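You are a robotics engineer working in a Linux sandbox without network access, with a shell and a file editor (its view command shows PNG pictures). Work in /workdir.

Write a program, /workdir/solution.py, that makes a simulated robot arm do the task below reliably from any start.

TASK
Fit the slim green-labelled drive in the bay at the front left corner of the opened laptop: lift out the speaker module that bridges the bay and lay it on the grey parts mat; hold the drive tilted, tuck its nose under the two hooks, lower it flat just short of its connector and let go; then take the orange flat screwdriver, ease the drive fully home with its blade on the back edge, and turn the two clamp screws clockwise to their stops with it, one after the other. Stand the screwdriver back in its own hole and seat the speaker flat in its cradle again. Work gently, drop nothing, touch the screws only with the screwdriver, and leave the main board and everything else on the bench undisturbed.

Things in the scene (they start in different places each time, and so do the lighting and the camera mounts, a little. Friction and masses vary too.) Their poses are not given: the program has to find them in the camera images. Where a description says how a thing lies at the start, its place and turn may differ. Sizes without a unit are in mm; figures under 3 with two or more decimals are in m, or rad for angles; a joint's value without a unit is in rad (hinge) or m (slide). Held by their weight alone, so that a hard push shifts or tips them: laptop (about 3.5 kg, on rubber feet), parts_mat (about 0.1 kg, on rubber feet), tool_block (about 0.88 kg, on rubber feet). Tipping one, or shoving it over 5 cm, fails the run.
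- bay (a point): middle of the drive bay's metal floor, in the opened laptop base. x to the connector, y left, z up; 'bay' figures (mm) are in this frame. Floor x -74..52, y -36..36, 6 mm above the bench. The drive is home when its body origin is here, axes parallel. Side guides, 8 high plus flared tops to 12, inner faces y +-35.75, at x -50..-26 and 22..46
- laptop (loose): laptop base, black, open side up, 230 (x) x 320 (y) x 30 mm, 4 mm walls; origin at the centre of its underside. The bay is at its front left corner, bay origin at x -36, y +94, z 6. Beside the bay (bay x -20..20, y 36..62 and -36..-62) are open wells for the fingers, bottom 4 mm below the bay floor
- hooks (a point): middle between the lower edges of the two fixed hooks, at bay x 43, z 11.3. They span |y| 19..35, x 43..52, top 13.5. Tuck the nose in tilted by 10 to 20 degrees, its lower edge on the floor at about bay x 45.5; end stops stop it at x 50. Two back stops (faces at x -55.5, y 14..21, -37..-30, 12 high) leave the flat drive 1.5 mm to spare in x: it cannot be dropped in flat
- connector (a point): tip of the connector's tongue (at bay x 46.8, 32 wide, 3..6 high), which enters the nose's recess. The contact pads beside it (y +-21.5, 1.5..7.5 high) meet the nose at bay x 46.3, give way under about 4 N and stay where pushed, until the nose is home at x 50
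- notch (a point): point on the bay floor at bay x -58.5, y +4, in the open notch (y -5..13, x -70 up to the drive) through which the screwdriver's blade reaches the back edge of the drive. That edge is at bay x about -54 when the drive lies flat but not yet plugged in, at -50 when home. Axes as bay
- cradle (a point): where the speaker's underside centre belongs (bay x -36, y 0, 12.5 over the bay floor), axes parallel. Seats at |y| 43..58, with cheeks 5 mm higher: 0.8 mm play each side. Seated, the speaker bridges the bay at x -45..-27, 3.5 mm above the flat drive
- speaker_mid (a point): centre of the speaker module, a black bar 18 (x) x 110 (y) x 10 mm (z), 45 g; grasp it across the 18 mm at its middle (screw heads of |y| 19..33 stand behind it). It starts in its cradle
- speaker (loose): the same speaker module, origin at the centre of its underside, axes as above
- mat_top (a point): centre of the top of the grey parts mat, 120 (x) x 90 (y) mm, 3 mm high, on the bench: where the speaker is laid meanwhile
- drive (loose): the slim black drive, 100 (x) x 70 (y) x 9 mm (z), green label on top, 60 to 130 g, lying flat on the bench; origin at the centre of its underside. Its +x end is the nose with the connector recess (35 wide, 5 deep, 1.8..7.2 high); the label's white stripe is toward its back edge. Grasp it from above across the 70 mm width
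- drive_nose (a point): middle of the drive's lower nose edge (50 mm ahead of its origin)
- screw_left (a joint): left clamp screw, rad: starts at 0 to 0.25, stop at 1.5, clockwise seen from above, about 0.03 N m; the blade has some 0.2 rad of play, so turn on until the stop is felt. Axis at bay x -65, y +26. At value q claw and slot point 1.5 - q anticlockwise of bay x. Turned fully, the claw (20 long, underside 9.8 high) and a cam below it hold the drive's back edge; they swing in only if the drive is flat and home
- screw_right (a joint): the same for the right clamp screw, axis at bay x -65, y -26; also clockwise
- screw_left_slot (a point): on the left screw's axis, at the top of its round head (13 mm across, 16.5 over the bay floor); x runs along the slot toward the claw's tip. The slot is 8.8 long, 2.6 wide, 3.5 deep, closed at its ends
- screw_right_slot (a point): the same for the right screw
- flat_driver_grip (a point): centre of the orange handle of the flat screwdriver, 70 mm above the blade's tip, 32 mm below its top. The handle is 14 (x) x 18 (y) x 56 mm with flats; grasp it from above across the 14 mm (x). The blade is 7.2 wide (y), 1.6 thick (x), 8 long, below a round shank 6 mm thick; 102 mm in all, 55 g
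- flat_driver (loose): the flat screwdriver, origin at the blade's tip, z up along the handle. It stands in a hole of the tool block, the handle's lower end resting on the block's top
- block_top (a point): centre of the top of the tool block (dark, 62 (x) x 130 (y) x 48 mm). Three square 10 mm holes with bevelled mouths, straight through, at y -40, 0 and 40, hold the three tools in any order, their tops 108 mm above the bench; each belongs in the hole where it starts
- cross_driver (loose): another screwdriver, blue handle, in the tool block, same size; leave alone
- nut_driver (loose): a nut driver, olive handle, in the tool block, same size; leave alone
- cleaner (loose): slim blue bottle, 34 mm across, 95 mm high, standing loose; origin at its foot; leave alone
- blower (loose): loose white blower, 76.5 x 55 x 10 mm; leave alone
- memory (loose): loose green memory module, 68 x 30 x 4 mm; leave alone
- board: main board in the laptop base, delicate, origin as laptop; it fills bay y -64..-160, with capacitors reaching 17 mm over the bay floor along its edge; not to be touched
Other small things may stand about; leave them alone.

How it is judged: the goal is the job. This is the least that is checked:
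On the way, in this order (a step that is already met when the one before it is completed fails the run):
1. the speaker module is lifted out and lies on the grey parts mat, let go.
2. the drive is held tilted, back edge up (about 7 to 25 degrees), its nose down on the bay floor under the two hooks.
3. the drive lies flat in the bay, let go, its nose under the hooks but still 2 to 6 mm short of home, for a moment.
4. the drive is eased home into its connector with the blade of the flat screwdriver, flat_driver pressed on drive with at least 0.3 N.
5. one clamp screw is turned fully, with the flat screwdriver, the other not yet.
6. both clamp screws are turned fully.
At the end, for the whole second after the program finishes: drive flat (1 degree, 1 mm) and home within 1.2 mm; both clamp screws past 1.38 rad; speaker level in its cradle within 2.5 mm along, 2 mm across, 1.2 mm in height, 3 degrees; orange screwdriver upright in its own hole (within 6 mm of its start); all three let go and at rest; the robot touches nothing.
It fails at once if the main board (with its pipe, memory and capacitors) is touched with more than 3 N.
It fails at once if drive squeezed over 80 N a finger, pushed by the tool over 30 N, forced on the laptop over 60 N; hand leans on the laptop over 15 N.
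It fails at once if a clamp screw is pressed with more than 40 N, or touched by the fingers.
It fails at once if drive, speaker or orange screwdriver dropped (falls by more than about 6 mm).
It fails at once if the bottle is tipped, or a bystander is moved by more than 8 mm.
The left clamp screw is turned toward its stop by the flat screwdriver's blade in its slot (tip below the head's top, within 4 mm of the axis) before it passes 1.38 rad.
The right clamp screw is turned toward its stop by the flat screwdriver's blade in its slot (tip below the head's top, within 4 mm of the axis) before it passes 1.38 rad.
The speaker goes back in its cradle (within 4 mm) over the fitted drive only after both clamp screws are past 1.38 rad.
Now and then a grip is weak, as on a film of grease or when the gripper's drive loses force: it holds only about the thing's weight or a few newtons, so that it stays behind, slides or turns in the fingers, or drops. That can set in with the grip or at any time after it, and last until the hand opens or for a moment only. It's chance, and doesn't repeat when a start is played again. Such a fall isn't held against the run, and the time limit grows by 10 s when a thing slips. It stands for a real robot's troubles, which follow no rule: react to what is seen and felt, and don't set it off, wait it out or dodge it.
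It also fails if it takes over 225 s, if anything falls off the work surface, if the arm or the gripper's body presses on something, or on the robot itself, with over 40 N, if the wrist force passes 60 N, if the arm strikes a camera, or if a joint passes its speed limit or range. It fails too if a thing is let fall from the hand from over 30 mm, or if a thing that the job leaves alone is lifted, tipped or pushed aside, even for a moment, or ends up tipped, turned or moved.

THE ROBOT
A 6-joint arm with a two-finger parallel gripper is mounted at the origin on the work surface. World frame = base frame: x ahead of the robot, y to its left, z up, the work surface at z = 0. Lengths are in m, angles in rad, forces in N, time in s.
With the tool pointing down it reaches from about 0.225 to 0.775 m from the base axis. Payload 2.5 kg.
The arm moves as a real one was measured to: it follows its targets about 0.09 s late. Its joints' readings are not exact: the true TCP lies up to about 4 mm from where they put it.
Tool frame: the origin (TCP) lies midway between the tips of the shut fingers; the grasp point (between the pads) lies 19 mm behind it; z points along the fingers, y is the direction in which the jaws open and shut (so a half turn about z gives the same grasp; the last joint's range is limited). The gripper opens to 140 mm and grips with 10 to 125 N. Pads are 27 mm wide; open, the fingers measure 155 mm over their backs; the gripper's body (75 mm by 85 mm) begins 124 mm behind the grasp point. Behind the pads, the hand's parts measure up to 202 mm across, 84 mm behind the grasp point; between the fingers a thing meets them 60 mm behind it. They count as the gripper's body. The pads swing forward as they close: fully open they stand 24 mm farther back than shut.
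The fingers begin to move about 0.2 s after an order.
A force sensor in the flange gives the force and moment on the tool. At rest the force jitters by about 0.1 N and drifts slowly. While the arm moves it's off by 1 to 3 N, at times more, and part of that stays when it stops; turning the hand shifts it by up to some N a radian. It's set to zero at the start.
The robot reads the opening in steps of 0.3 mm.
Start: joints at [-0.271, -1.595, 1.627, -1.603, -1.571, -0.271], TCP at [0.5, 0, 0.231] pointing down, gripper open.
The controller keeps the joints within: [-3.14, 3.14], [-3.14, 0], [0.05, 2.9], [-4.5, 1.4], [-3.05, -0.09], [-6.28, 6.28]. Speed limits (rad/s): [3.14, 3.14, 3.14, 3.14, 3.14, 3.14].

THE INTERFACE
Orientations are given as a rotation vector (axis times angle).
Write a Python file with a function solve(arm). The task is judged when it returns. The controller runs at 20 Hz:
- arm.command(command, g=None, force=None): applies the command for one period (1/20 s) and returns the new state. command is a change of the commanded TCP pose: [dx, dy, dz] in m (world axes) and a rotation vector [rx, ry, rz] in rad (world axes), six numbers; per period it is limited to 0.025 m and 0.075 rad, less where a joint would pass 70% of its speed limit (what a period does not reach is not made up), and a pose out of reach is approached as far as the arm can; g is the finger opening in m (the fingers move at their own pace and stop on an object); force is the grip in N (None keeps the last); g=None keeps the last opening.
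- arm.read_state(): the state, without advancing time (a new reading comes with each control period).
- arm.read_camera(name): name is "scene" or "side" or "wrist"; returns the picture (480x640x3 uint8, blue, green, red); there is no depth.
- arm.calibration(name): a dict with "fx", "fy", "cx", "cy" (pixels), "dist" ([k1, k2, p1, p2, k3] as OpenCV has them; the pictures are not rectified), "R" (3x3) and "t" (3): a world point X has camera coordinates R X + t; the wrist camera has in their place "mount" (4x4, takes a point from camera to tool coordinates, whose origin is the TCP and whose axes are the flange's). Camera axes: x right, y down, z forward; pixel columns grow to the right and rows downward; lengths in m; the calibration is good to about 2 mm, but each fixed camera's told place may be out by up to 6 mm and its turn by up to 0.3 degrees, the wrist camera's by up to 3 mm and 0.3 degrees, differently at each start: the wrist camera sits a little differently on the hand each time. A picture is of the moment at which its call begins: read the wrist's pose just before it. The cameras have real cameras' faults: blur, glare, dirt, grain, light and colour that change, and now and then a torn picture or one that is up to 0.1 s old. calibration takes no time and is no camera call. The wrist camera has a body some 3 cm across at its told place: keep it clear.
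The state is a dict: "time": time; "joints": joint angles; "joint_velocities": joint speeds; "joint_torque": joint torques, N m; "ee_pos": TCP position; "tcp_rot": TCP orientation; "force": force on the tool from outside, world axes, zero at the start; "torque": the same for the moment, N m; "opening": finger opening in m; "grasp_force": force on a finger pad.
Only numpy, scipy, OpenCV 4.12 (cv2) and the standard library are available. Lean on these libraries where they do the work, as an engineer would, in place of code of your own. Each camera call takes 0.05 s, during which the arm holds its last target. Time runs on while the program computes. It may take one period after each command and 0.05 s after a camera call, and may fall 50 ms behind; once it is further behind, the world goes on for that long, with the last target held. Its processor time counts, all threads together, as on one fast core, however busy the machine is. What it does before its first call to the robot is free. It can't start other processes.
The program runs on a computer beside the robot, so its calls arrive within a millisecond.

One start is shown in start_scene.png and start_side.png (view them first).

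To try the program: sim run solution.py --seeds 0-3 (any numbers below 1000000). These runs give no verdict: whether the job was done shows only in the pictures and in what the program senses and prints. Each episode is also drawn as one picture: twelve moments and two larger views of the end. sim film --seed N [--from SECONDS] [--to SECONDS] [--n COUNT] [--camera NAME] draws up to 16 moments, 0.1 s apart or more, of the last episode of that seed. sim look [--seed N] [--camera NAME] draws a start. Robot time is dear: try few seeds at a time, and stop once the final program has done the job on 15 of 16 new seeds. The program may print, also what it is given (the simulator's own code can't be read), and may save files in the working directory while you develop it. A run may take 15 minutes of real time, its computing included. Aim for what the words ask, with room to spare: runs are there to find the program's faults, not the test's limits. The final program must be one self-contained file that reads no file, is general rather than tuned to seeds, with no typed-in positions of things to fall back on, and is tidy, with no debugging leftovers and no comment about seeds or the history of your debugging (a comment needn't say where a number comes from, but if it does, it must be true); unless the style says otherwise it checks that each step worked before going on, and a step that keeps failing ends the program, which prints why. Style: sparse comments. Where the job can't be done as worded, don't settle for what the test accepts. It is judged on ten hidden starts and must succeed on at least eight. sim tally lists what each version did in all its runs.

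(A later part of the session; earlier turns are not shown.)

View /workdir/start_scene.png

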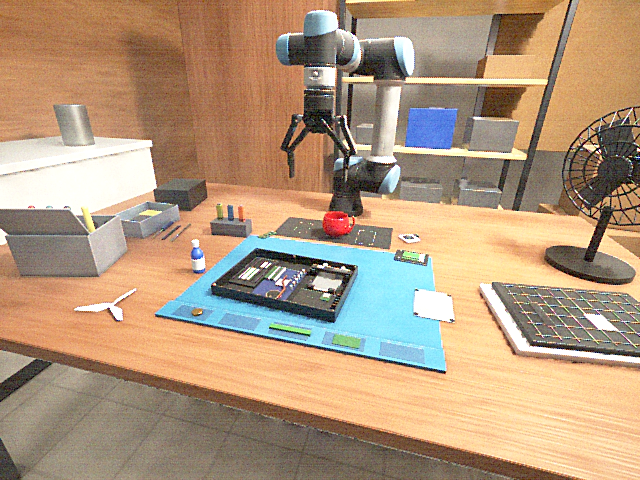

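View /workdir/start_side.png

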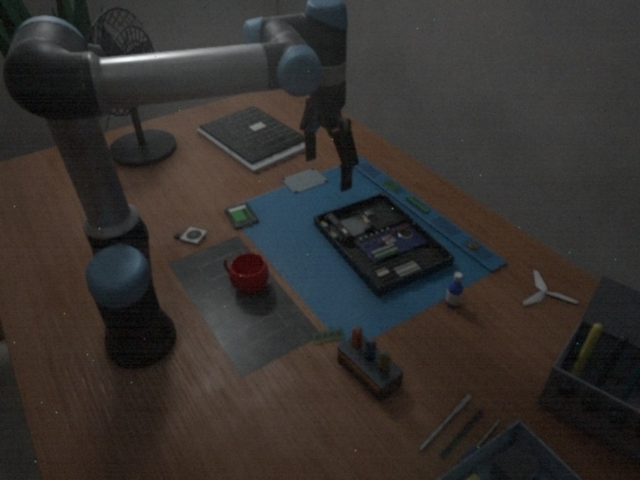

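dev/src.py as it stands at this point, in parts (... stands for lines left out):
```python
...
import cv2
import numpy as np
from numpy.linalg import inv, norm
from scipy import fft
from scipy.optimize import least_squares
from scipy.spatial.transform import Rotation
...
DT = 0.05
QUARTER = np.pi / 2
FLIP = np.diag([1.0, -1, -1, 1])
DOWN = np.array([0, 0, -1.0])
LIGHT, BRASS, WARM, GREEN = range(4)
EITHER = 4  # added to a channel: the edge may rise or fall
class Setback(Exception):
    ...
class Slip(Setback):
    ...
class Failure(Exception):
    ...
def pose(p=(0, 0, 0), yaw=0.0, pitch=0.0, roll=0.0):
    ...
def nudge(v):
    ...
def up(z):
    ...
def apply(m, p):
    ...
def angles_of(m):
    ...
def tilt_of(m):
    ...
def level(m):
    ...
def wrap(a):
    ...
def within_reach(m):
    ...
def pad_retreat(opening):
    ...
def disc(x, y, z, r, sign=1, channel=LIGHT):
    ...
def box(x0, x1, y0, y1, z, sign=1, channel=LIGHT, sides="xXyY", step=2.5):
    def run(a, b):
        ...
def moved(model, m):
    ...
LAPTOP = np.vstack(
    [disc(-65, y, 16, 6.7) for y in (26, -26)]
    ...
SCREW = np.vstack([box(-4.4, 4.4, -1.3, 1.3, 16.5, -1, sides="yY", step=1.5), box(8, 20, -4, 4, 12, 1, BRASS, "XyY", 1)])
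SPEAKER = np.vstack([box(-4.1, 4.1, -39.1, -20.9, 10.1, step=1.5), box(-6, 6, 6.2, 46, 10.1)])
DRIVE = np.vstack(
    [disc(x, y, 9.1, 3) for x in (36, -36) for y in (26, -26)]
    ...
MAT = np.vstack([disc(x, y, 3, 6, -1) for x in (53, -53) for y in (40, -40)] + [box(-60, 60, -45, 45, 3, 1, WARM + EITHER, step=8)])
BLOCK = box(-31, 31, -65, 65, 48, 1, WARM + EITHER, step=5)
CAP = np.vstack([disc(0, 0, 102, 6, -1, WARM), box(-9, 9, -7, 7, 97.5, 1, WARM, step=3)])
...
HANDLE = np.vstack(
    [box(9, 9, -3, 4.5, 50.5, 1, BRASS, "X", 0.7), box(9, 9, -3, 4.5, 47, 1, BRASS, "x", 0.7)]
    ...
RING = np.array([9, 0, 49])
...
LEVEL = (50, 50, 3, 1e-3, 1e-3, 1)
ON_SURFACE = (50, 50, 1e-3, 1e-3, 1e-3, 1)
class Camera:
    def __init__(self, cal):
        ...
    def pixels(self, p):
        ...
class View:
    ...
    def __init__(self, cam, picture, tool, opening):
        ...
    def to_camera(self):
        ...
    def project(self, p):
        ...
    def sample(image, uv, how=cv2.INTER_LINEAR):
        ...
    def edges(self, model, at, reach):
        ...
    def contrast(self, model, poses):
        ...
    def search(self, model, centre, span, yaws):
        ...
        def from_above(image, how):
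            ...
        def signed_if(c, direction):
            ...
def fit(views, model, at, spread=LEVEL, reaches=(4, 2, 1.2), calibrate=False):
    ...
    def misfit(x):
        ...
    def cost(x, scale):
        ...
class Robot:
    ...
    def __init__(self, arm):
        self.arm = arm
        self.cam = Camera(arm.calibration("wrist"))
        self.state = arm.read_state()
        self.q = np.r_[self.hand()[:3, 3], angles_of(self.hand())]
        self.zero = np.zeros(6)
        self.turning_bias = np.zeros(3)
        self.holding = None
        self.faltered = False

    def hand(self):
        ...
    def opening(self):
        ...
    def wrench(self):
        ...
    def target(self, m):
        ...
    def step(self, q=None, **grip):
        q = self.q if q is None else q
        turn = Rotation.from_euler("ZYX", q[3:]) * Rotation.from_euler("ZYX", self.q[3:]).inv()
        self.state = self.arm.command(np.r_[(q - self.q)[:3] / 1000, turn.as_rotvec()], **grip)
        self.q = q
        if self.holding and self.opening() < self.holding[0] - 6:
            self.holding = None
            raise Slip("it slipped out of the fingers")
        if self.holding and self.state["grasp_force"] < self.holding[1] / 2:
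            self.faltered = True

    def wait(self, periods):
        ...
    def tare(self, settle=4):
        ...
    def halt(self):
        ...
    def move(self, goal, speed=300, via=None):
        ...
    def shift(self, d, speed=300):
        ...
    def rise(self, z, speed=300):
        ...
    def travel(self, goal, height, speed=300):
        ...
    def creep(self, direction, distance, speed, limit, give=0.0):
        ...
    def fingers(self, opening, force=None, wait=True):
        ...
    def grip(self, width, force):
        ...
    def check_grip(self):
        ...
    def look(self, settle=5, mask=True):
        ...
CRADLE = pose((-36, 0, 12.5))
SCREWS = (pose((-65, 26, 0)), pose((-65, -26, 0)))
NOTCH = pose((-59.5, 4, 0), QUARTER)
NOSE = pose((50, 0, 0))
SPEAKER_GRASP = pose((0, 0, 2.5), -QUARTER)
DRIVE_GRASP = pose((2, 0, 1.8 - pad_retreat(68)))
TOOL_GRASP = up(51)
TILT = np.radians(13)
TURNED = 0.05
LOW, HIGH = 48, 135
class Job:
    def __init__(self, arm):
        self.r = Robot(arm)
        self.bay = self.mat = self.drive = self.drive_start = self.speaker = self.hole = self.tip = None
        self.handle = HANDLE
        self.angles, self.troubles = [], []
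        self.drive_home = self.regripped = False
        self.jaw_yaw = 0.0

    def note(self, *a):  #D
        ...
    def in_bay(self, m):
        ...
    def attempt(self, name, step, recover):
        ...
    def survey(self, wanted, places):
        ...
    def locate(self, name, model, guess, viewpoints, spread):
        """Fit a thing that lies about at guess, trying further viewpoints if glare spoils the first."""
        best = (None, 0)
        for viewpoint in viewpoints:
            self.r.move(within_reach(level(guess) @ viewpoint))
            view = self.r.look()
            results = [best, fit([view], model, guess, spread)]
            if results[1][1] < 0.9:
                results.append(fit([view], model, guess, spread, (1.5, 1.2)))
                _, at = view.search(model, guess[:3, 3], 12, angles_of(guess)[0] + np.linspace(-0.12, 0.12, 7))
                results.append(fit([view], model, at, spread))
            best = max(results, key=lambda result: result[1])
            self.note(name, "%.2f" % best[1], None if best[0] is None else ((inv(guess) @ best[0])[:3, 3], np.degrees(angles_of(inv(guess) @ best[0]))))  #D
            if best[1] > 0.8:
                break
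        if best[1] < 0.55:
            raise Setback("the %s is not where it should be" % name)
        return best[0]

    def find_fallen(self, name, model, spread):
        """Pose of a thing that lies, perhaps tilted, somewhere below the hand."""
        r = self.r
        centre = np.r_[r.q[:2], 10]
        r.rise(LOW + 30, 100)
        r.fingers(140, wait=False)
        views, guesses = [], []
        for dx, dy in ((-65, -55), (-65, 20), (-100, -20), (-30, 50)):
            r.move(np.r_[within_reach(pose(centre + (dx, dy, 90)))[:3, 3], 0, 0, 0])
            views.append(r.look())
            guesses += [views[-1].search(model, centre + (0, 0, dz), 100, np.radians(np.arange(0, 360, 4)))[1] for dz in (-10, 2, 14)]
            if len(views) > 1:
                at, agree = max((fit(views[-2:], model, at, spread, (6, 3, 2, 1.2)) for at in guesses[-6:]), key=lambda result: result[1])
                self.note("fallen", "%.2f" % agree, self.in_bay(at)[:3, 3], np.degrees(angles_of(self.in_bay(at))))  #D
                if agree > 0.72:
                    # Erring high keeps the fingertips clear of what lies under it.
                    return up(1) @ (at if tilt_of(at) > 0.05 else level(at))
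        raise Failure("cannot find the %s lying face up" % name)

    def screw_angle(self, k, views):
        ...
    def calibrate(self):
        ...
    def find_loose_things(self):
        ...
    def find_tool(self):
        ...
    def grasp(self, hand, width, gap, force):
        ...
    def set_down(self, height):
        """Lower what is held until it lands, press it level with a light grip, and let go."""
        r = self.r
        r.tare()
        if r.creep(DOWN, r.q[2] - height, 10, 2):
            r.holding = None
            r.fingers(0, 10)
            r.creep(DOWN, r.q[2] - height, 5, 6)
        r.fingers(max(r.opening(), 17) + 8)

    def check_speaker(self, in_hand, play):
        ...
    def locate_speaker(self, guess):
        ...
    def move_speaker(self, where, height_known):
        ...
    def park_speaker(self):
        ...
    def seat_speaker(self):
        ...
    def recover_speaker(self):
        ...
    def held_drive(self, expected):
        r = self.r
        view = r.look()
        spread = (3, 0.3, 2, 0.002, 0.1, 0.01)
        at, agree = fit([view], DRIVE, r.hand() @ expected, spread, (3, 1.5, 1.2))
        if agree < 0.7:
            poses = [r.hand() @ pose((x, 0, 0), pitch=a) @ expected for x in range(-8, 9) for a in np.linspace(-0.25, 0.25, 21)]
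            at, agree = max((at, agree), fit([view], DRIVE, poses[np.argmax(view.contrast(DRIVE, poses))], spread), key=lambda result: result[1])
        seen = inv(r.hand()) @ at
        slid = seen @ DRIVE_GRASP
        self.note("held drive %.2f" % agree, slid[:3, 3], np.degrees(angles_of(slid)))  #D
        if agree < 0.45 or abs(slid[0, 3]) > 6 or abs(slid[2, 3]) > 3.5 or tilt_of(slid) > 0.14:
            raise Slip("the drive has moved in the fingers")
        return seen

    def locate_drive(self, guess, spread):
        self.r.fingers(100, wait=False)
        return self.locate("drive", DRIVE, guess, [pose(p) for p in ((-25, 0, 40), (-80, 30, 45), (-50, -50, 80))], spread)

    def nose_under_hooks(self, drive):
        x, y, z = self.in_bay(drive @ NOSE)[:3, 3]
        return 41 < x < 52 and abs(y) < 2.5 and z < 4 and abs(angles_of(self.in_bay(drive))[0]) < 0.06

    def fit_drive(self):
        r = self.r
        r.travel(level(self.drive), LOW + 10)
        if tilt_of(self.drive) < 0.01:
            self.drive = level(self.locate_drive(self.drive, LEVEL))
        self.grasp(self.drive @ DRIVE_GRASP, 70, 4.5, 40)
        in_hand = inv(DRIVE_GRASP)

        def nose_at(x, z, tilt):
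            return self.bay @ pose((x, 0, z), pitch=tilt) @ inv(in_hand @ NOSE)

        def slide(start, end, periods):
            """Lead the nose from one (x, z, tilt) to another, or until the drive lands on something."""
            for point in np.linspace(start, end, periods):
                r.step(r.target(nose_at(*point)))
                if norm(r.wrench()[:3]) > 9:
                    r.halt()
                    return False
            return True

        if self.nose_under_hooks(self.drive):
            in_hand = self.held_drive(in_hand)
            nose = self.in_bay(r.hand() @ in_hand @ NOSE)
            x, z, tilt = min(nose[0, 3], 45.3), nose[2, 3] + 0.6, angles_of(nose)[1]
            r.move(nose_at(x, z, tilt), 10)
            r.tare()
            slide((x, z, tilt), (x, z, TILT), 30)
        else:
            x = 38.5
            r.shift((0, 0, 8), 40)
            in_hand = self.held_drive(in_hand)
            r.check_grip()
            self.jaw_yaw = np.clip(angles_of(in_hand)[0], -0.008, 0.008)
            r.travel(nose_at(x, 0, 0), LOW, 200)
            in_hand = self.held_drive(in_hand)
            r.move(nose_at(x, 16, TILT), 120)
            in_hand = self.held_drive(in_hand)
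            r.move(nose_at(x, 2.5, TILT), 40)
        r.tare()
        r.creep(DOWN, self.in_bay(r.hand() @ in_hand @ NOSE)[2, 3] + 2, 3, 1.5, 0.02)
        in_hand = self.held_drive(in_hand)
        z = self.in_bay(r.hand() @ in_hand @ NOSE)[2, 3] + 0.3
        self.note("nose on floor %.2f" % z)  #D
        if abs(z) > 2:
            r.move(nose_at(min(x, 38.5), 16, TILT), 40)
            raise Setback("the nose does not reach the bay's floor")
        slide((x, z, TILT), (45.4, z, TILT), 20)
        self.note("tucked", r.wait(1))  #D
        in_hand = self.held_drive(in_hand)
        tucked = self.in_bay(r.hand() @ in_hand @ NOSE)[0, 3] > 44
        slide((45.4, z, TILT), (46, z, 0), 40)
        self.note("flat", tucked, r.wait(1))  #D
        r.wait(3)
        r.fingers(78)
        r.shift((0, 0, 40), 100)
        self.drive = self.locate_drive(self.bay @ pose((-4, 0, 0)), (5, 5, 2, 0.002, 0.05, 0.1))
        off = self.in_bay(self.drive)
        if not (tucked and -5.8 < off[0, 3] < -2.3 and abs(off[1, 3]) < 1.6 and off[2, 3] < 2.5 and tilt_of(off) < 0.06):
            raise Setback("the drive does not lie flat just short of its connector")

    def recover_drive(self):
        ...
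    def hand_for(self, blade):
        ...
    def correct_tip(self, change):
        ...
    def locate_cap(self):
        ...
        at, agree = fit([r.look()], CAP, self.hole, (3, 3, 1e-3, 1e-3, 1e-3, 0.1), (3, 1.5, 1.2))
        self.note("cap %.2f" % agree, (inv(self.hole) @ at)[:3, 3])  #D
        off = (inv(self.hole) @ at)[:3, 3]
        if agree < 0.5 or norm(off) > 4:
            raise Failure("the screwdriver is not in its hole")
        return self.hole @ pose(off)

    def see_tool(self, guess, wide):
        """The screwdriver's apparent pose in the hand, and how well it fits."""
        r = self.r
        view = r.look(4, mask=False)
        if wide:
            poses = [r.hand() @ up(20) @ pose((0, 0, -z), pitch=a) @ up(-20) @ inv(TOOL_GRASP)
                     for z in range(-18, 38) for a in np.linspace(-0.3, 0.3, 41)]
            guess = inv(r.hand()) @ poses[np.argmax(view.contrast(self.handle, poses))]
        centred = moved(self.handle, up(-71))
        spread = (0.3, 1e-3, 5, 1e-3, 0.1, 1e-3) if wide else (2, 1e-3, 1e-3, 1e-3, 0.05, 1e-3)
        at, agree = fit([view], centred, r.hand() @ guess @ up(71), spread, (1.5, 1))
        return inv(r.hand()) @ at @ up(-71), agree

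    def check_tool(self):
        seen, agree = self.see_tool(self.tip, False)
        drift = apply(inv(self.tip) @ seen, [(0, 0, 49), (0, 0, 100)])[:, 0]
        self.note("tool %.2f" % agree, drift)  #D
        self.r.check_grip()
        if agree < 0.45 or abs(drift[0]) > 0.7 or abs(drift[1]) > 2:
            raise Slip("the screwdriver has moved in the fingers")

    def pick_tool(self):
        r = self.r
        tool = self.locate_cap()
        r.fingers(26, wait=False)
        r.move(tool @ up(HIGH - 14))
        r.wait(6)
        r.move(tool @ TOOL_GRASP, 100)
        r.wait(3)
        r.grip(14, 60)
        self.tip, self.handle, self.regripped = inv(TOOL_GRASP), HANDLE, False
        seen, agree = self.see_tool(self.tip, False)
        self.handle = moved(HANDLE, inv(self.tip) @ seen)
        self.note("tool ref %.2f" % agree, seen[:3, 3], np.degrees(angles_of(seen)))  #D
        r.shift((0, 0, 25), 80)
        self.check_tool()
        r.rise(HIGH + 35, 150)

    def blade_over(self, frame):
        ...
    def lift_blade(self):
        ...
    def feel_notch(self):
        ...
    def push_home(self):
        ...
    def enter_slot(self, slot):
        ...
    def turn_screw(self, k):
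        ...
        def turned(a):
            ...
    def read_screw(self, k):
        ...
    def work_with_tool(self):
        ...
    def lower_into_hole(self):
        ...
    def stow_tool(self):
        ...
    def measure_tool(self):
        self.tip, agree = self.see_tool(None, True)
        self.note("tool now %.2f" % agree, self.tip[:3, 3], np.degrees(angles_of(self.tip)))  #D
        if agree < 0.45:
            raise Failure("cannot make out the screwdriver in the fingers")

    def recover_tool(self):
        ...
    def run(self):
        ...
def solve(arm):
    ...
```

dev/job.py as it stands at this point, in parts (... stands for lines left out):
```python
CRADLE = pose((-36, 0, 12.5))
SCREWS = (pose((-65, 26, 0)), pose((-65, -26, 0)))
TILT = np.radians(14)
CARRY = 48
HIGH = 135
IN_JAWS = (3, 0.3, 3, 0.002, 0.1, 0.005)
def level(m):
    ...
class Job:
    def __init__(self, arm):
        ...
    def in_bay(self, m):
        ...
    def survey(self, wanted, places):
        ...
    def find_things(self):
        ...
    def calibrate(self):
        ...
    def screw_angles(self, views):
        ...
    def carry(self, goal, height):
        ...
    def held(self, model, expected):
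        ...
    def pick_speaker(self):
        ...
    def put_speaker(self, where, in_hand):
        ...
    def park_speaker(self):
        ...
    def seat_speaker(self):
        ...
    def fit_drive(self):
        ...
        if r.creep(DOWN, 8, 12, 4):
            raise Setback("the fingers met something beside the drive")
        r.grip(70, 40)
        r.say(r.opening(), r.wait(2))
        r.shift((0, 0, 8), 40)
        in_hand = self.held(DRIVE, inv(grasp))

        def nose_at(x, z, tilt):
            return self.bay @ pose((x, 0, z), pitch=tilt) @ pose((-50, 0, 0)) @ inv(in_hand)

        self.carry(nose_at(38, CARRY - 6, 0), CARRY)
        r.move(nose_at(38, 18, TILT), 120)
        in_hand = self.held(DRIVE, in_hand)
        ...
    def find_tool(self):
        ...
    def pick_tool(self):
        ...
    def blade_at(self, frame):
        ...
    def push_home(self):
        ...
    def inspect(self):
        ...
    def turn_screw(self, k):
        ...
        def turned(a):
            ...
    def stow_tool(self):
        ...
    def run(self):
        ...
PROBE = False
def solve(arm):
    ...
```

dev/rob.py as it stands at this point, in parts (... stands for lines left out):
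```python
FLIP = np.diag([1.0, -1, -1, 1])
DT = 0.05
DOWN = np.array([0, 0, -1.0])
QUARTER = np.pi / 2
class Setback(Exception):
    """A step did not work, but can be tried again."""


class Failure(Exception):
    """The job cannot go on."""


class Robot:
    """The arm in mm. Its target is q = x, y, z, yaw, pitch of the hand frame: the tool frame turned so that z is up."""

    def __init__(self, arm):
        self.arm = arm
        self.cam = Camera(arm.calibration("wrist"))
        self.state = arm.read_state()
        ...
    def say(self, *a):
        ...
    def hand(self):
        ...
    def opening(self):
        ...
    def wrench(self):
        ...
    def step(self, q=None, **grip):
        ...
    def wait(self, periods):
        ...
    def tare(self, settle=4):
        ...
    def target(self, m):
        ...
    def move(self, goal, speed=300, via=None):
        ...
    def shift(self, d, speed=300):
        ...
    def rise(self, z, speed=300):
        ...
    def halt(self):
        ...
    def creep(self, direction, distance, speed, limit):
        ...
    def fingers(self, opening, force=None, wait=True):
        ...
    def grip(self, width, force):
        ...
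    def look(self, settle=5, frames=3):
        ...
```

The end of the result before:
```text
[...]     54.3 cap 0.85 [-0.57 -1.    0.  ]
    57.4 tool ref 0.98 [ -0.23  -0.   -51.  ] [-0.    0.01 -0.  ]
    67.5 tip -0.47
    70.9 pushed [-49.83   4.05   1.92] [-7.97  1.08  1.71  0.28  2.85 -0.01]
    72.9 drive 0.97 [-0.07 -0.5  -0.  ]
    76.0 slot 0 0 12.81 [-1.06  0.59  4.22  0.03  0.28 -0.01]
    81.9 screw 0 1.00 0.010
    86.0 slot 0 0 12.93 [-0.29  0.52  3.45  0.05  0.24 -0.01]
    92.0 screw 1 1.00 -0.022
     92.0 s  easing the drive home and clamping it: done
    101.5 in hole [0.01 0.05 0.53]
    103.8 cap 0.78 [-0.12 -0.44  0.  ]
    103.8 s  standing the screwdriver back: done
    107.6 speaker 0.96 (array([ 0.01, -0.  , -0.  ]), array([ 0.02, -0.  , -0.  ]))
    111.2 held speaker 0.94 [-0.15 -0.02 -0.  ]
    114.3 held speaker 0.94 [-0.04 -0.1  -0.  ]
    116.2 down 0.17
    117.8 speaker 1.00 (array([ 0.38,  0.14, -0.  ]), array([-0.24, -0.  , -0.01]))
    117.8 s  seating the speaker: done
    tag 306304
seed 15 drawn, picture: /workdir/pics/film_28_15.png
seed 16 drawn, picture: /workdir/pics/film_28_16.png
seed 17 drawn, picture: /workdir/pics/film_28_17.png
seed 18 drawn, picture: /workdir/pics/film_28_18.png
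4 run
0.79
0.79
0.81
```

```bash
cd /workdir/dev; python3 - <<'E'
exec(open('ed.py').read())
R("((-25, 0, 40), (-80, 30, 45), (-50, -50, 80))","((-25, 0, 40), (-70, 30, 90), (-40, -50, 100))")
R("@ NOSE)[2, 3] + 0.3","@ NOSE)[2, 3] + 0.2")
R("return 41 < x < 52","return 40 < x < 52")
between("        def slide(start","        if self.nose_under_hooks",'''        def slide(start, end, periods):
            """Lead the nose from one (x, z, tilt) to another, or until the drive meets something firm."""
            for point in np.linspace(start, end, periods):
                r.step(r.target(nose_at(*point)))
                if norm(r.wrench()[:3]) > 9:
                    r.halt()
                    break

''')
R('''        r.creep(DOWN, self.in_bay(r.hand() @ in_hand @ NOSE)[2, 3] + 2''','''        r.creep(DOWN, nose()[2, 3] + 2''')
R("self.in_bay(r.hand() @ in_hand @ NOSE)[2, 3] + 0.2","nose()[2, 3] + 0.2")
R("self.in_bay(r.hand() @ in_hand @ NOSE)[0, 3] > 44","nose()[0, 3] > 44")
R('''            nose = self.in_bay(r.hand() @ in_hand @ NOSE)
            x, z, tilt = min(nose[0, 3], 45.3), nose[2, 3] + 0.6, angles_of(nose)[1]''','''            x, z, tilt = min(nose()[0, 3], 45.3), nose()[2, 3] + 0.6, angles_of(nose())[1]''')
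R('''        def nose_at(x, z, tilt):''','''        def nose():
            return self.in_bay(r.hand() @ in_hand @ NOSE)

        def nose_at(x, z, tilt):''')
R('''            r.move(nose_at(min(x, 38.5), 16, TILT), 40)
''','''            r.move(nose_at(38.5, z + 0.5, TILT), 10)
            r.move(nose_at(38.5, 16, TILT), 40)
''')
R('''        seen, agree = self.see_tool(self.tip, False)
        self.handle = moved(HANDLE, inv(self.tip) @ seen)
        self.note("tool ref %.2f" % agree, seen[:3, 3], np.degrees(angles_of(seen)))  #D
''','''        # The first look, at a known grasp, is the reference against which slips are seen.
        self.handle = moved(HANDLE, TOOL_GRASP @ self.see_tool(self.tip)[0])
''')
R("self.see_tool(self.tip, False)","self.see_tool(self.tip)")
R("self.see_tool(None, True)","self.see_tool()")
R("def see_tool(self, guess, wide):","def see_tool(self, guess=None):")
R('''in the hand, and how well it fits."""''','''in the hand, near guess or else anywhere, and how well it fits."""''')
R('''        if wide:
            poses = [r.hand() @ up(20) @ pose((0, 0, -z), pitch=a) @ up(-20) @ inv(TOOL_GRASP)
''','''        spread = (2, 1e-3, 1e-3, 1e-3, 0.05, 1e-3)
        if guess is None:
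            spread = (0.3, 1e-3, 5, 1e-3, 0.1, 1e-3)
            poses = [r.hand() @ pose((0, 0, 20 - z), pitch=a) @ up(-71)
''')
R('''        centred = moved(self.handle, up(-71))
        spread = (0.3, 1e-3, 5, 1e-3, 0.1, 1e-3) if wide else (2, 1e-3, 1e-3, 1e-3, 0.05, 1e-3)
        at, agree = fit([view], centred, r.hand()''','''        at, agree = fit([view], moved(self.handle, up(-71)), r.hand()''')
R('''                at, agree = max((fit(views[-2:], model, at, spread, (6, 3, 2, 1.2)) for at in guesses[-6:]), key=lambda result: result[1])''',
  '''                at, agree = best_of(fit(views[-2:], model, at, spread, (6, 3, 2, 1.2)) for at in guesses[-6:])''')
R("best = max(results, key=lambda result: result[1])","best = best_of(results)")
R('''            at, agree = max((at, agree), fit([view], DRIVE, poses[np.argmax(view.contrast(DRIVE, poses))], spread), key=lambda result: result[1])''',
  '''            at, agree = best_of([(at, agree), fit([view], DRIVE, poses[np.argmax(view.contrast(DRIVE, poses))], spread)])''')
R('''class Robot:''','''def best_of(fits):
    return max(fits, key=lambda result: result[1])


class Robot:''')
R('''            guesses += [views[-1].search(model, centre + (0, 0, dz), 100, np.radians(np.arange(0, 360, 4)))[1] for dz in (-10, 2, 14)]''',
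'''            for dz in (-10, 2, 14):
                guesses.append(views[-1].search(model, centre + (0, 0, dz), 100, np.radians(np.arange(0, 360, 4)))[1])''')
R('''        self.bay = self.mat = self.drive = self.drive_start = self.speaker = self.hole = self.tip = None''','''        self.bay = self.mat = self.drive = self.drive_start = self.speaker = self.hole = self.tip = None''')
R('''        self.holding = None
        self.faltered = False''','''        self.holding = None  # opening and force of the present grip
        self.faltered = False''')
R('''        self.jaw_yaw = 0.0''','''        self.jaw_yaw = 0.0  # turn of the jaws against the hand frame, as seen on the held drive''')
R('''            r.holding = None
            r.fingers(0, 10)''','''            r.fingers(0, 10)''')
save()
import re
t=''.join(l for l in s.splitlines(True) if not l.rstrip().endswith('#D'))
t=re.sub(r'\n\n\n(    def )',r'\n\n\1',t)
open('/workdir/solution.py','w').write(t)
E
cd ..; python3 -m py_compile solution.py; wc solution.py; awk 'length>135{print FNR": "length}' solution.py; sed -n '385,$p' solution.py
```

```text
 1021  5546 44969 solution.py
        self.step(g=opening / 1000, force=force)
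        history = []
        while wait and len(history) < 40 and (len(history) < 8 or np.ptp(history[-3:]) > 0.35):
            self.step()
            history.append(self.opening())

    def grip(self, width, force):
        self.fingers(0, force)
        closed = self.opening()
        if abs(closed - width + 1) > 3 or self.state["grasp_force"] < force / 2:
            self.fingers(max(closed, width) + 7)
            raise Setback("no firm grip at %.0f mm" % closed)
        self.holding, self.faltered = (closed, force), False

    def check_grip(self):
        if self.faltered:
            raise Slip("the grip went weak")

    def look(self, settle=5, mask=True):
        self.wait(settle)
        picture = np.mean([self.arm.read_camera("wrist") for _ in range(3)], 0, dtype=np.float32)
        self.state = self.arm.read_state()
        return View(self.cam, picture, self.hand() @ FLIP, self.opening() if mask else None)


CRADLE = pose((-36, 0, 12.5))
SCREWS = (pose((-65, 26, 0)), pose((-65, -26, 0)))
NOTCH = pose((-59.5, 4, 0), QUARTER)
NOSE = pose((50, 0, 0))
SPEAKER_GRASP = pose((0, 0, 2.5), -QUARTER)
DRIVE_GRASP = pose((2, 0, 1.8 - pad_retreat(68)))
TOOL_GRASP = up(51)
TILT = np.radians(13)
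TURNED = 0.05
LOW, HIGH = 48, 135


class Job:
    def __init__(self, arm):
        self.r = Robot(arm)
        self.bay = self.mat = self.drive = self.drive_start = self.speaker = self.hole = self.tip = None
        self.handle = HANDLE
        self.angles, self.troubles = [], []
        self.drive_home = self.regripped = False
        self.jaw_yaw = 0.0  # turn of the jaws against the hand frame, as seen on the held drive

    def in_bay(self, m):
        return inv(self.bay) @ m

    def attempt(self, name, step, recover):
        self.troubles = []
        while len(self.troubles) < 5:
            try:
                if self.troubles:
                    recover()
                step()
                print("%5.1f s  %s: done" % (self.r.state["time"], name))
                return
            except Setback as why:
                print("%5.1f s  %s: %s" % (self.r.state["time"], name, why))
                self.troubles.append(why)
        raise Failure("%s keeps failing" % name)

    # ---- finding things

    def survey(self, wanted, places):
        """Look down from one place after another until all of {name: (model, height, yaws in degrees)} are found."""
        r, found = self.r, {}
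        for x, y, z in places:
            r.rise(HIGH)
            r.move((x, y, z, 0, 0, 0))
            view = r.look()
            for name, (model, height, yaws) in wanted.items():
                if name not in found:
                    score, at = view.search(model, (x + 50, y, height), 250, np.radians(yaws))
                    at, agree = fit([view], model, at)
                    if score > 0.3 and agree > 0.7 and abs(at[2, 3] - height) < 9:
                        found[name] = level(at)
            if len(found) == len(wanted):
                return [found[name] for name in wanted]
        raise Failure("cannot find the " + " or the ".join(set(wanted) - set(found)))

    def locate(self, name, model, guess, viewpoints, spread):
        """Fit a thing that lies about at guess, trying further viewpoints if glare spoils the first."""
        best = (None, 0)
        for viewpoint in viewpoints:
            self.r.move(within_reach(level(guess) @ viewpoint))
            view = self.r.look()
            results = [best, fit([view], model, guess, spread)]
            if results[1][1] < 0.9:
                results.append(fit([view], model, guess, spread, (1.5, 1.2)))
                _, at = view.search(model, guess[:3, 3], 12, angles_of(guess)[0] + np.linspace(-0.12, 0.12, 7))
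                results.append(fit([view], model, at, spread))
            best = best_of(results)
            if best[1] > 0.8:
                break
        if best[1] < 0.55:
            raise Setback("the %s is not where it should be" % name)
        return best[0]

    def find_fallen(self, name, model, spread):
        """Pose of a thing that lies, perhaps tilted, somewhere below the hand."""
        r = self.r
        centre = np.r_[r.q[:2], 10]
        r.rise(LOW + 30, 100)
        r.fingers(140, wait=False)
        views, guesses = [], []
        for dx, dy in ((-65, -55), (-65, 20), (-100, -20), (-30, 50)):
            r.move(np.r_[within_reach(pose(centre + (dx, dy, 90)))[:3, 3], 0, 0, 0])
            views.append(r.look())
            for dz in (-10, 2, 14):
                guesses.append(views[-1].search(model, centre + (0, 0, dz), 100, np.radians(np.arange(0, 360, 4)))[1])
            if len(views) > 1:
                at, agree = best_of(fit(views[-2:], model, at, spread, (6, 3, 2, 1.2)) for at in guesses[-6:])
                if agree > 0.72:
                    # Erring high keeps the fingertips clear of what lies under it.
                    return up(1) @ (at if tilt_of(at) > 0.05 else level(at))
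        raise Failure("cannot find the %s lying face up" % name)

    def screw_angle(self, k, views):
        """Direction of a screw's slot and claw, anticlockwise of bay x; None if it cannot be made out."""
        poses = [self.bay @ SCREWS[k] @ pose(yaw=a) for a in np.arange(-0.12, 1.7, 0.03)]
        at = poses[np.argmax(sum(view.contrast(SCREW, poses) for view in views))]
        at, agree = fit(views, SCREW, at, (1e-3,) * 5 + (0.1,), (1.2, 1.2))
        return angles_of(self.in_bay(at))[0] if agree > 0.35 else None

    def calibrate(self):
        """Find the bay. Seeing it with the hand turned three ways gives the camera's true mount; a touch gives the height."""
        r = self.r
        x, y, z = r.q[:3]
        self.bay, = self.survey({"laptop": (LAPTOP, 6, np.arange(-40, 41, 2))}, [(x, y, z), (x - 40, y + 100, z), (x + 60, y - 60, z)])
        r.move(self.bay @ pose((-10, -60, 120), QUARTER))
        views, rows, forces = [], [], []
        for yaw, place in ((QUARTER, (-10, -60, 50)), (0, (-45, -10, 50)), (-QUARTER, (-10, 30, 50))):
            r.move(self.bay @ pose(place, yaw))
            views.append(r.look())
            rows.append(np.c_[r.hand()[:3, :2], np.eye(3)])
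            forces.append(r.wait(3)[:3])
        r.turning_bias[:2] = np.linalg.lstsq(np.vstack(rows), np.concatenate(forces), rcond=None)[0][:2]
        bay, agree = fit(views, LAPTOP, self.bay, (50, 50, 3, 0.003, 0.003, 1), (6, 3, 1.5, 1.2), calibrate=True)
        self.bay = level(bay)
        self.angles = [self.screw_angle(k, views) for k in range(2)]
        if agree < 0.55 or None in self.angles:
            raise Failure("the close views of the laptop are too poor")
        r.fingers(0, 20, wait=False)
        r.move(self.bay @ pose((5, 0, 50), -QUARTER))
        r.wait(8)
        r.move(self.bay @ pose((5, 0, 5), -QUARTER), 100)
        r.tare()
        if not r.creep(DOWN, 11, 4, 1.8):
            raise Failure("did not feel the bay's floor")
        error = self.in_bay(r.hand())[2, 3] + 0.1
        r.shift((0, 0, 40))
        self.bay[2, 3] += error
        r.cam.mount[2, 3] -= error
        self.speaker = self.bay @ CRADLE

    def find_loose_things(self):
        self.r.fingers(140, wait=False)
        self.drive, self.mat = self.survey(
            {"drive": (DRIVE, 0, np.arange(0, 360, 6)), "parts mat": (MAT, 0, np.arange(-90, 90, 5))},
            [(x, y, 250) for x, y in ((430, 300), (540, 260), (320, 280), (420, 170), (420, 400))])
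        self.drive_start = self.drive

    def find_tool(self):
        r = self.r
        r.fingers(140, wait=False)
        block, = self.survey({"tool block": (BLOCK, 0, np.arange(-90, 90, 4))},
                             [(x, y, 250) for x, y in ((430, -340), (530, -340), (330, -340), (430, -220), (430, -450))])
        for y in (0, 30, -30):
            r.move(block @ pose((-35, y, HIGH)))
            view = r.look()
            at, agree = fit([view], BLOCK, block)
            holes = [level(at) @ pose((0, side, 6), -QUARTER) for side in (-40, 0, 40)]
            axes = np.array([apply(hole, [(0, 0, z) for z in range(50, 80, 2)]) for hole in holes])
            blue, green, red = view.sample(view.bgr, view.project(axes)).mean(1).T
            orange = (red - green) / (blue + green + red)
            if agree > 0.65 and np.diff(np.sort(orange))[-1] > 0.02:
                self.hole = holes[np.argmax(orange)]
                return
        raise Failure("cannot make out the orange screwdriver")

    # ---- speaker and drive

    def grasp(self, hand, width, gap, force):
        r = self.r
        pads = apply(self.in_bay(hand), [(x, s * (width / 2 + y), 0) for x in (-14, 0, 14) for y in (0, gap + 7.5) for s in (-1, 1)])
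        on_board = np.all((pads > (-20, -164, -99)) & (pads < (147, -62, 22)), 1)
        on_screw = np.any([(norm(pads[:, :2] - s[:2, 3], axis=1) < 7.5) & (pads[:, 2] < 18) for s in SCREWS], 0)
        if np.any(on_board | on_screw):
            raise Failure("it cannot be grasped without touching the main board or a screw")
        r.fingers(width + 2 * gap, wait=False)
        r.move(hand @ up(35))
        r.wait(3)
        r.move(hand @ up(13), 100)
        r.tare(2)
        if r.creep(-hand[:3, 2], 13, 12, 3):
            short = (inv(hand) @ r.hand())[2, 3]
            r.shift(hand[:3, 2])
            if short > 3:
                raise Setback("the fingers met something beside it")
        r.grip(width, force)

    def set_down(self, height):
        """Lower what is held until it lands, press it level with a light grip, and let go."""
        r = self.r
        r.tare()
        if r.creep(DOWN, r.q[2] - height, 10, 2):
            r.fingers(0, 10)
            r.creep(DOWN, r.q[2] - height, 5, 6)
        r.fingers(max(r.opening(), 17) + 8)

    def check_speaker(self, in_hand, play):
        r = self.r
        at, agree = fit([r.look()], SPEAKER, r.hand() @ in_hand, (1, 3, 1e-3, 1e-3, 1e-3, 1e-3), (3, 1.5, 1.2))
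        off = (inv(r.hand() @ in_hand) @ at)[:3, 3]
        r.check_grip()
        if agree < 0.5 or norm(off) > play:
            raise Slip("the speaker has moved in the fingers")
        return in_hand @ pose(off)

    def locate_speaker(self, guess):
        viewpoints = [pose((x, y, z), -QUARTER) for x, y, z in ((0, 15, 38), (25, 70, 45), (-30, 40, 70))]
        self.r.fingers(70, wait=False)
        return level(self.locate("speaker", SPEAKER, guess, viewpoints, ON_SURFACE))

    def move_speaker(self, where, height_known):
        r = self.r
        r.travel(level(self.speaker) @ SPEAKER_GRASP, LOW + 10)
        if tilt_of(self.speaker) < 0.01:
            self.speaker = self.locate_speaker(self.speaker)
        self.grasp(self.speaker @ SPEAKER_GRASP, 18, 3, 20)
        r.shift((0, 0, 9), 40)
        in_hand = self.check_speaker(pose(yaw=self.jaw_yaw) @ inv(SPEAKER_GRASP), 1.5)
        r.travel(where @ inv(in_hand), LOW, 200)
        r.move(up(18) @ where @ inv(in_hand), 120)
        in_hand = self.check_speaker(in_hand, 0.8)
        for across in (0, 0.9, -0.9):
            goal = where @ pose((across, 0, 0)) @ inv(in_hand)
            r.move(up(7) @ goal, 60)
            r.tare(2)
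            r.creep(DOWN, 9.5 if height_known else 12, 6, 2.5)
            short = r.q[2] - goal[2, 3]
            if short < 2.5 or not height_known:
                break
        else:
            raise Setback("the speaker does not go down into its cradle")
        r.fingers(24)
        r.shift((0, 0, 30), 120)
        self.speaker = self.locate_speaker(where if height_known else up(short) @ where)
        return inv(where) @ self.speaker

    def park_speaker(self):
        off = self.move_speaker(self.mat @ pose((0, 0, 3), QUARTER), False)
        if norm(off[:2, 3]) > 8:
            raise Setback("the speaker is not on the middle of the mat")

    def seat_speaker(self):
        off = self.move_speaker(self.bay @ CRADLE, True)
        if abs(off[0, 3]) > 1.3 or abs(off[1, 3]) > 1.8 or abs(angles_of(off)[0]) > 0.03:
            raise Setback("the speaker is not square in its cradle")

    def recover_speaker(self):
        r = self.r
        if r.holding:
            over_laptop = norm(self.in_bay(r.hand())[:2, 3]) < 80
            self.set_down(((self.bay @ CRADLE if over_laptop else self.mat @ up(2)) @ SPEAKER_GRASP)[2, 3])
        self.speaker = self.find_fallen("speaker", SPEAKER, (10, 10, 10, 0.2, 1e-3, 0.2))

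    def held_drive(self, expected):
        r = self.r
        view = r.look()
        spread = (3, 0.3, 2, 0.002, 0.1, 0.01)
        at, agree = fit([view], DRIVE, r.hand() @ expected, spread, (3, 1.5, 1.2))
        if agree < 0.7:
            poses = [r.hand() @ pose((x, 0, 0), pitch=a) @ expected for x in range(-8, 9) for a in np.linspace(-0.25, 0.25, 21)]
            at, agree = best_of([(at, agree), fit([view], DRIVE, poses[np.argmax(view.contrast(DRIVE, poses))], spread)])
        seen = inv(r.hand()) @ at
        slid = seen @ DRIVE_GRASP
        if agree < 0.45 or abs(slid[0, 3]) > 6 or abs(slid[2, 3]) > 3.5 or tilt_of(slid) > 0.14:
            raise Slip("the drive has moved in the fingers")
        return seen

    def locate_drive(self, guess, spread):
        self.r.fingers(100, wait=False)
        return self.locate("drive", DRIVE, guess, [pose(p) for p in ((-25, 0, 40), (-70, 30, 90), (-40, -50, 100))], spread)

    def nose_under_hooks(self, drive):
        x, y, z = self.in_bay(drive @ NOSE)[:3, 3]
        return 40 < x < 52 and abs(y) < 2.5 and z < 4 and abs(angles_of(self.in_bay(drive))[0]) < 0.06

    def fit_drive(self):
        r = self.r
        r.travel(level(self.drive), LOW + 10)
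        if tilt_of(self.drive) < 0.01:
            self.drive = level(self.locate_drive(self.drive, LEVEL))
        self.grasp(self.drive @ DRIVE_GRASP, 70, 4.5, 40)
        in_hand = inv(DRIVE_GRASP)

        def nose():
            return self.in_bay(r.hand() @ in_hand @ NOSE)

        def nose_at(x, z, tilt):
            return self.bay @ pose((x, 0, z), pitch=tilt) @ inv(in_hand @ NOSE)

        def slide(start, end, periods):
            """Lead the nose from one (x, z, tilt) to another, or until the drive meets something firm."""
            for point in np.linspace(start, end, periods):
                r.step(r.target(nose_at(*point)))
                if norm(r.wrench()[:3]) > 9:
                    r.halt()
                    break

        if self.nose_under_hooks(self.drive):
            in_hand = self.held_drive(in_hand)
            x, z, tilt = min(nose()[0, 3], 45.3), nose()[2, 3] + 0.6, angles_of(nose())[1]
            r.move(nose_at(x, z, tilt), 10)
            r.tare()
            slide((x, z, tilt), (x, z, TILT), 30)
        else:
            x = 38.5
            r.shift((0, 0, 8), 40)
            in_hand = self.held_drive(in_hand)
            r.check_grip()
            self.jaw_yaw = np.clip(angles_of(in_hand)[0], -0.008, 0.008)
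            r.travel(nose_at(x, 0, 0), LOW, 200)
            in_hand = self.held_drive(in_hand)
            r.move(nose_at(x, 16, TILT), 120)
            in_hand = self.held_drive(in_hand)
            r.move(nose_at(x, 2.5, TILT), 40)
        r.tare()
        r.creep(DOWN, nose()[2, 3] + 2, 3, 1.5, 0.02)
        in_hand = self.held_drive(in_hand)
        z = nose()[2, 3] + 0.2
        if abs(z) > 2:
            r.move(nose_at(38.5, z + 0.5, TILT), 10)
            r.move(nose_at(38.5, 16, TILT), 40)
            raise Setback("the nose does not reach the bay's floor")
        slide((x, z, TILT), (45.4, z, TILT), 20)
        in_hand = self.held_drive(in_hand)
        tucked = nose()[0, 3] > 44
        slide((45.4, z, TILT), (46, z, 0), 40)
        r.wait(3)
        r.fingers(78)
        r.shift((0, 0, 40), 100)
        self.drive = self.locate_drive(self.bay @ pose((-4, 0, 0)), (5, 5, 2, 0.002, 0.05, 0.1))
        off = self.in_bay(self.drive)
        if not (tucked and -5.8 < off[0, 3] < -2.3 and abs(off[1, 3]) < 1.6 and off[2, 3] < 2.5 and tilt_of(off) < 0.06):
            raise Setback("the drive does not lie flat just short of its connector")

    def recover_drive(self):
        r = self.r
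        if r.holding:
            hand = self.in_bay(r.hand())
            if hand[2, 3] < 14 and norm(hand[:2, 3]) < 15:
                self.set_down((self.bay @ DRIVE_GRASP)[2, 3])
            elif norm(r.q[:2] - self.drive[:2, 3]) < 10:
                self.set_down((self.drive @ DRIVE_GRASP)[2, 3])
            else:
                r.travel(self.drive_start @ DRIVE_GRASP, LOW + 30, 150)
                r.move(self.drive_start @ up(30), 40)
                self.set_down((self.drive_start @ DRIVE_GRASP)[2, 3])
        self.drive = self.find_fallen("drive", DRIVE, (10, 10, 10, 0.2, 0.2, 0.2))

    # ---- screwdriver; self.tip is its pose in the hand frame

    def hand_for(self, blade):
        return blade @ inv(self.tip)

    def correct_tip(self, change):
        self.tip = self.tip @ change
        self.handle = moved(self.handle, inv(change))

    def locate_cap(self):
        """The screwdriver in its hole, seen from straight above."""
        r = self.r
        r.travel(self.hole @ pose((-84, 22, 0)), HIGH - 8)
        r.move(self.hole @ pose((-84, 22, HIGH - 14)))
        at, agree = fit([r.look()], CAP, self.hole, (3, 3, 1e-3, 1e-3, 1e-3, 0.1), (3, 1.5, 1.2))
        off = (inv(self.hole) @ at)[:3, 3]
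        if agree < 0.5 or norm(off) > 4:
            raise Failure("the screwdriver is not in its hole")
        return self.hole @ pose(off)

    def see_tool(self, guess=None):
        """The screwdriver's apparent pose in the hand, near guess or else anywhere, and how well it fits."""
        r = self.r
        view = r.look(4, mask=False)
        spread = (2, 1e-3, 1e-3, 1e-3, 0.05, 1e-3)
        if guess is None:
            spread = (0.3, 1e-3, 5, 1e-3, 0.1, 1e-3)
            poses = [r.hand() @ pose((0, 0, 20 - z), pitch=a) @ up(-71)
                     for z in range(-18, 38) for a in np.linspace(-0.3, 0.3, 41)]
            guess = inv(r.hand()) @ poses[np.argmax(view.contrast(self.handle, poses))]
        at, agree = fit([view], moved(self.handle, up(-71)), r.hand() @ guess @ up(71), spread, (1.5, 1))
        return inv(r.hand()) @ at @ up(-71), agree

    def check_tool(self):
        seen, agree = self.see_tool(self.tip)
        drift = apply(inv(self.tip) @ seen, [(0, 0, 49), (0, 0, 100)])[:, 0]
        self.r.check_grip()
        if agree < 0.45 or abs(drift[0]) > 0.7 or abs(drift[1]) > 2:
            raise Slip("the screwdriver has moved in the fingers")

    def pick_tool(self):
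        r = self.r
        tool = self.locate_cap()
        r.fingers(26, wait=False)
        r.move(tool @ up(HIGH - 14))
        r.wait(6)
        r.move(tool @ TOOL_GRASP, 100)
        r.wait(3)
        r.grip(14, 60)
        self.tip, self.handle, self.regripped = inv(TOOL_GRASP), HANDLE, False
        # The first look, at a known grasp, is the reference against which slips are seen.
        self.handle = moved(HANDLE, TOOL_GRASP @ self.see_tool(self.tip)[0])
        r.shift((0, 0, 25), 80)
        self.check_tool()
        r.rise(HIGH + 35, 150)

    def blade_over(self, frame):
        """Bring the blade to 24 mm over a point of the bay's floor."""
        r = self.r
        goal = self.hand_for(frame @ up(24))
        if norm(goal[:2, 3] - r.q[:2]) > 80:
            r.travel(goal, HIGH + 35, 250)
            self.check_tool()
        r.move(goal, 200)
        self.check_tool()

    def lift_blade(self):
        self.r.rise(self.hand_for(self.bay @ up(24))[2, 3], 60)
        self.check_tool()

    def feel_notch(self):
        """Touch the floor behind the drive, to learn how far the blade reaches below the hand."""
        r = self.r
        notch = self.bay @ NOTCH
        self.blade_over(notch)
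        r.move(self.hand_for(notch @ up(16)), 60)
        r.tare(2)
        touched = r.creep(DOWN, 11, 8 if self.regripped else 14, 2.5) or r.creep(DOWN, 11, 4, 1.8)
        error = self.in_bay(r.hand() @ self.tip)[2, 3] + 0.1
        if not touched or abs(error) > (6 if self.regripped else 3):
            raise Slip("the blade does not find the floor of the notch")
        change = up(-error)
        if self.regripped:
            # The camera gave only the ring's line of sight; the touch tells where on that line it is.
            sight = apply(self.tip, RING) - (FLIP @ r.cam.mount)[:3, 3]
            change[0, 3] = -error * sight[0] / sight[2]
        self.correct_tip(change)
        self.regripped = False

    def push_home(self):
        r = self.r
        notch = self.bay @ NOTCH
        self.feel_notch()
        r.move(self.hand_for(notch @ up(2.5)))
        r.tare(2)
        r.creep(self.bay[:3, 0], 11, 4, 10)
        r.shift(-4 * self.bay[:3, 0], 20)
        self.lift_blade()
        for place in ((-50, -26), (-50, -60), (-20, -50)):
            r.move(self.hand_for(self.bay @ pose((*place, 28), QUARTER)), 150)
            at, agree = fit([r.look()], DRIVE, self.bay @ pose((-1.5, 0, 0)), ON_SURFACE)
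            if agree > 0.6:
                self.drive_home = self.in_bay(at)[0, 3] > -0.8
                break
        if not self.drive_home:
            raise Setback("the drive is not home")

    def enter_slot(self, slot):
        """Feel for the slot around where it was seen; returns the height of its bottom."""
        r = self.r
        r.move(self.hand_for(slot @ up(19)), 60)
        r.tare()
        for along, across in ((0, 0), (1.1, 0), (-1.1, 0), (0, 0.7), (0, -0.7), (2.2, 0), (-2.2, 0),
                              (1.1, 0.7), (1.1, -0.7), (-1.1, 0.7), (-1.1, -0.7)):
            r.move(self.hand_for(slot @ pose((along, across, 17.8))))
            r.wait(2)
            touched = r.creep(DOWN, 6.3, 4, 2)
            z = self.in_bay(r.hand() @ self.tip)[2, 3]
            r.check_grip()
            if not touched or z > 18:
                raise Slip("the blade does not meet the screw where it should")
            if z < 14.5:
                self.correct_tip(pose((-along, -across, 0)))
                return z
            r.shift((0, 0, 1.5))
            self.check_tool()
        raise Setback("the blade does not enter the slot")

    def turn_screw(self, k):
        r = self.r
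        angle = self.angles[k]
        self.blade_over(self.bay @ SCREWS[k] @ pose(yaw=angle))
        z = self.enter_slot(self.bay @ SCREWS[k] @ pose(yaw=angle)) + 0.5

        def turned(a):
            return r.target(self.hand_for(self.bay @ SCREWS[k] @ pose((0, 0, z), a)))

        r.move(turned(angle))
        # The loaded screw trails the blade by some 0.45 rad, and its stop shows as a small step in the torque.
        torques, self.angles[k], again = [], None, angle < 0.3
        while angle > (-0.9 if again else -0.68):
            angle -= DT * (0.7 if angle > -0.2 else 0.25)
            r.step(turned(angle))
            r.check_grip()
            if norm(r.wrench()[:3]) > 12:
                raise Setback("the blade binds in the slot")
            if angle < -0.25:
                torques.append(r.wrench()[5])
                rise = np.mean(torques[-5:]) - np.mean(torques[:14])
                if rise > 0.1 or (rise > 0.018 and angle < -0.52 and not again):
                    break
        r.move(turned(-0.05))
        self.lift_blade()
        self.read_screw(k)
        if self.angles[k] > TURNED:
            raise Setback("the screw is short of its stop")

    def read_screw(self, k):
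        for x, y, yaw in ((-69, 0, 0), (-78, 12, 0), (-65, -20, QUARTER)):
            self.r.move(self.hand_for(self.bay @ pose((x, SCREWS[k][1, 3] + y, 30), yaw)), 100)
            self.angles[k] = self.screw_angle(k, [self.r.look()])
            if self.angles[k] is not None:
                return
        raise Failure("cannot make out the screw")

    def work_with_tool(self):
        if not self.r.holding:
            self.pick_tool()
        if not self.drive_home:
            self.push_home()
        if self.regripped:
            self.feel_notch()
            self.lift_blade()
        for k in range(2):
            if self.angles[k] is None:
                self.blade_over(self.bay @ SCREWS[k])
                self.read_screw(k)
            if self.angles[k] > TURNED:
                self.turn_screw(k)

    def lower_into_hole(self):
        """Let the screwdriver down until its handle rests on the block; returns whether it got there."""
        r = self.r
        r.tare(2)
        rest = self.hand_for(self.hole)[2, 3]
        for above, speed, limit, give in ((34, 8, 4, 0.03), (5, 22, 4, 0.03), (-4, 6, 2.5, 0)):
            if r.creep(DOWN, r.q[2] - rest - above, speed, limit, give):
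                break
        height = (inv(self.hole) @ r.hand() @ self.tip)[2, 3]
        if height > 5:
            return False
        r.fingers(26)
        r.rise(HIGH - 8, 150)
        return True

    def stow_tool(self):
        r = self.r
        if r.holding:
            if self.regripped:
                self.feel_notch()
                self.lift_blade()
            r.travel(self.hand_for(self.hole), HIGH + 35, 250)
            self.check_tool()
            for along in (0, 2.5, -2.5):
                r.move(self.hand_for(self.hole @ pose((along, 0, 45))), 150)
                self.check_tool()
                if self.lower_into_hole():
                    break
                r.rise(self.hand_for(self.hole @ up(45))[2, 3], 40)
            else:
                raise Setback("the blade does not find its hole")
        self.locate_cap()

    def measure_tool(self):
        self.tip, agree = self.see_tool()
        if agree < 0.45:
            raise Failure("cannot make out the screwdriver in the fingers")

    def recover_tool(self):
        """Stand the screwdriver in its hole or on its blade, whichever is at hand, and take a fresh grip."""
        r = self.r
        if not r.holding:
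            r.fingers(30)
            r.rise(HIGH, 100)
            return
        if len(self.troubles) == 1 and not isinstance(self.troubles[0], Slip):
            r.wait(2)
            self.lift_blade()
            return
        self.measure_tool()
        blade = r.hand() @ self.tip
        if norm(blade[:2, 3] - self.hole[:2, 3]) < 8:
            if blade[2, 3] > self.hole[2, 3] + 45:
                r.move(self.hand_for(self.hole @ up(45)), 100)
            if self.lower_into_hole():
                return
        if self.in_bay(blade)[2, 3] > 32:
            stand = self.bay @ pose((-35, 0, 24), QUARTER)
            r.travel(self.hand_for(stand), self.hand_for(up(120))[2, 3], 150)
            self.measure_tool()
            r.move(self.hand_for(stand), 100)
        else:
            r.move(self.hand_for(level(blade)), 20)
        r.tare()
        r.creep(DOWN, r.q[2] - self.bay[2, 3] - min(-self.tip[2, 3], 51) + 1, 8, 2)
        self.measure_tool()
        standing = level(r.hand() @ self.tip)
        r.move(self.hand_for(standing), 20)
        r.fingers(17)
        r.move(standing @ TOOL_GRASP, 60)
        r.grip(14, 60)
        self.measure_tool()
        self.regripped = True
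        if tilt_of(self.tip) < 0.03:
            self.correct_tip(inv(self.tip) @ pose(apply(self.tip, RING) - RING))
        self.lift_blade()

    def run(self):
        self.calibrate()
        self.find_loose_things()
        self.attempt("laying the speaker on the mat", self.park_speaker, self.recover_speaker)
        self.attempt("laying the drive in the bay", self.fit_drive, self.recover_drive)
        self.find_tool()
        self.attempt("easing the drive home and clamping it", self.work_with_tool, self.recover_tool)
        self.attempt("standing the screwdriver back", self.stow_tool, self.recover_tool)
        self.attempt("seating the speaker", self.seat_speaker, self.recover_speaker)


def solve(arm):
    try:
        Job(arm).run()
    except (Failure, Setback) as why:
        print("giving up:", why)
```

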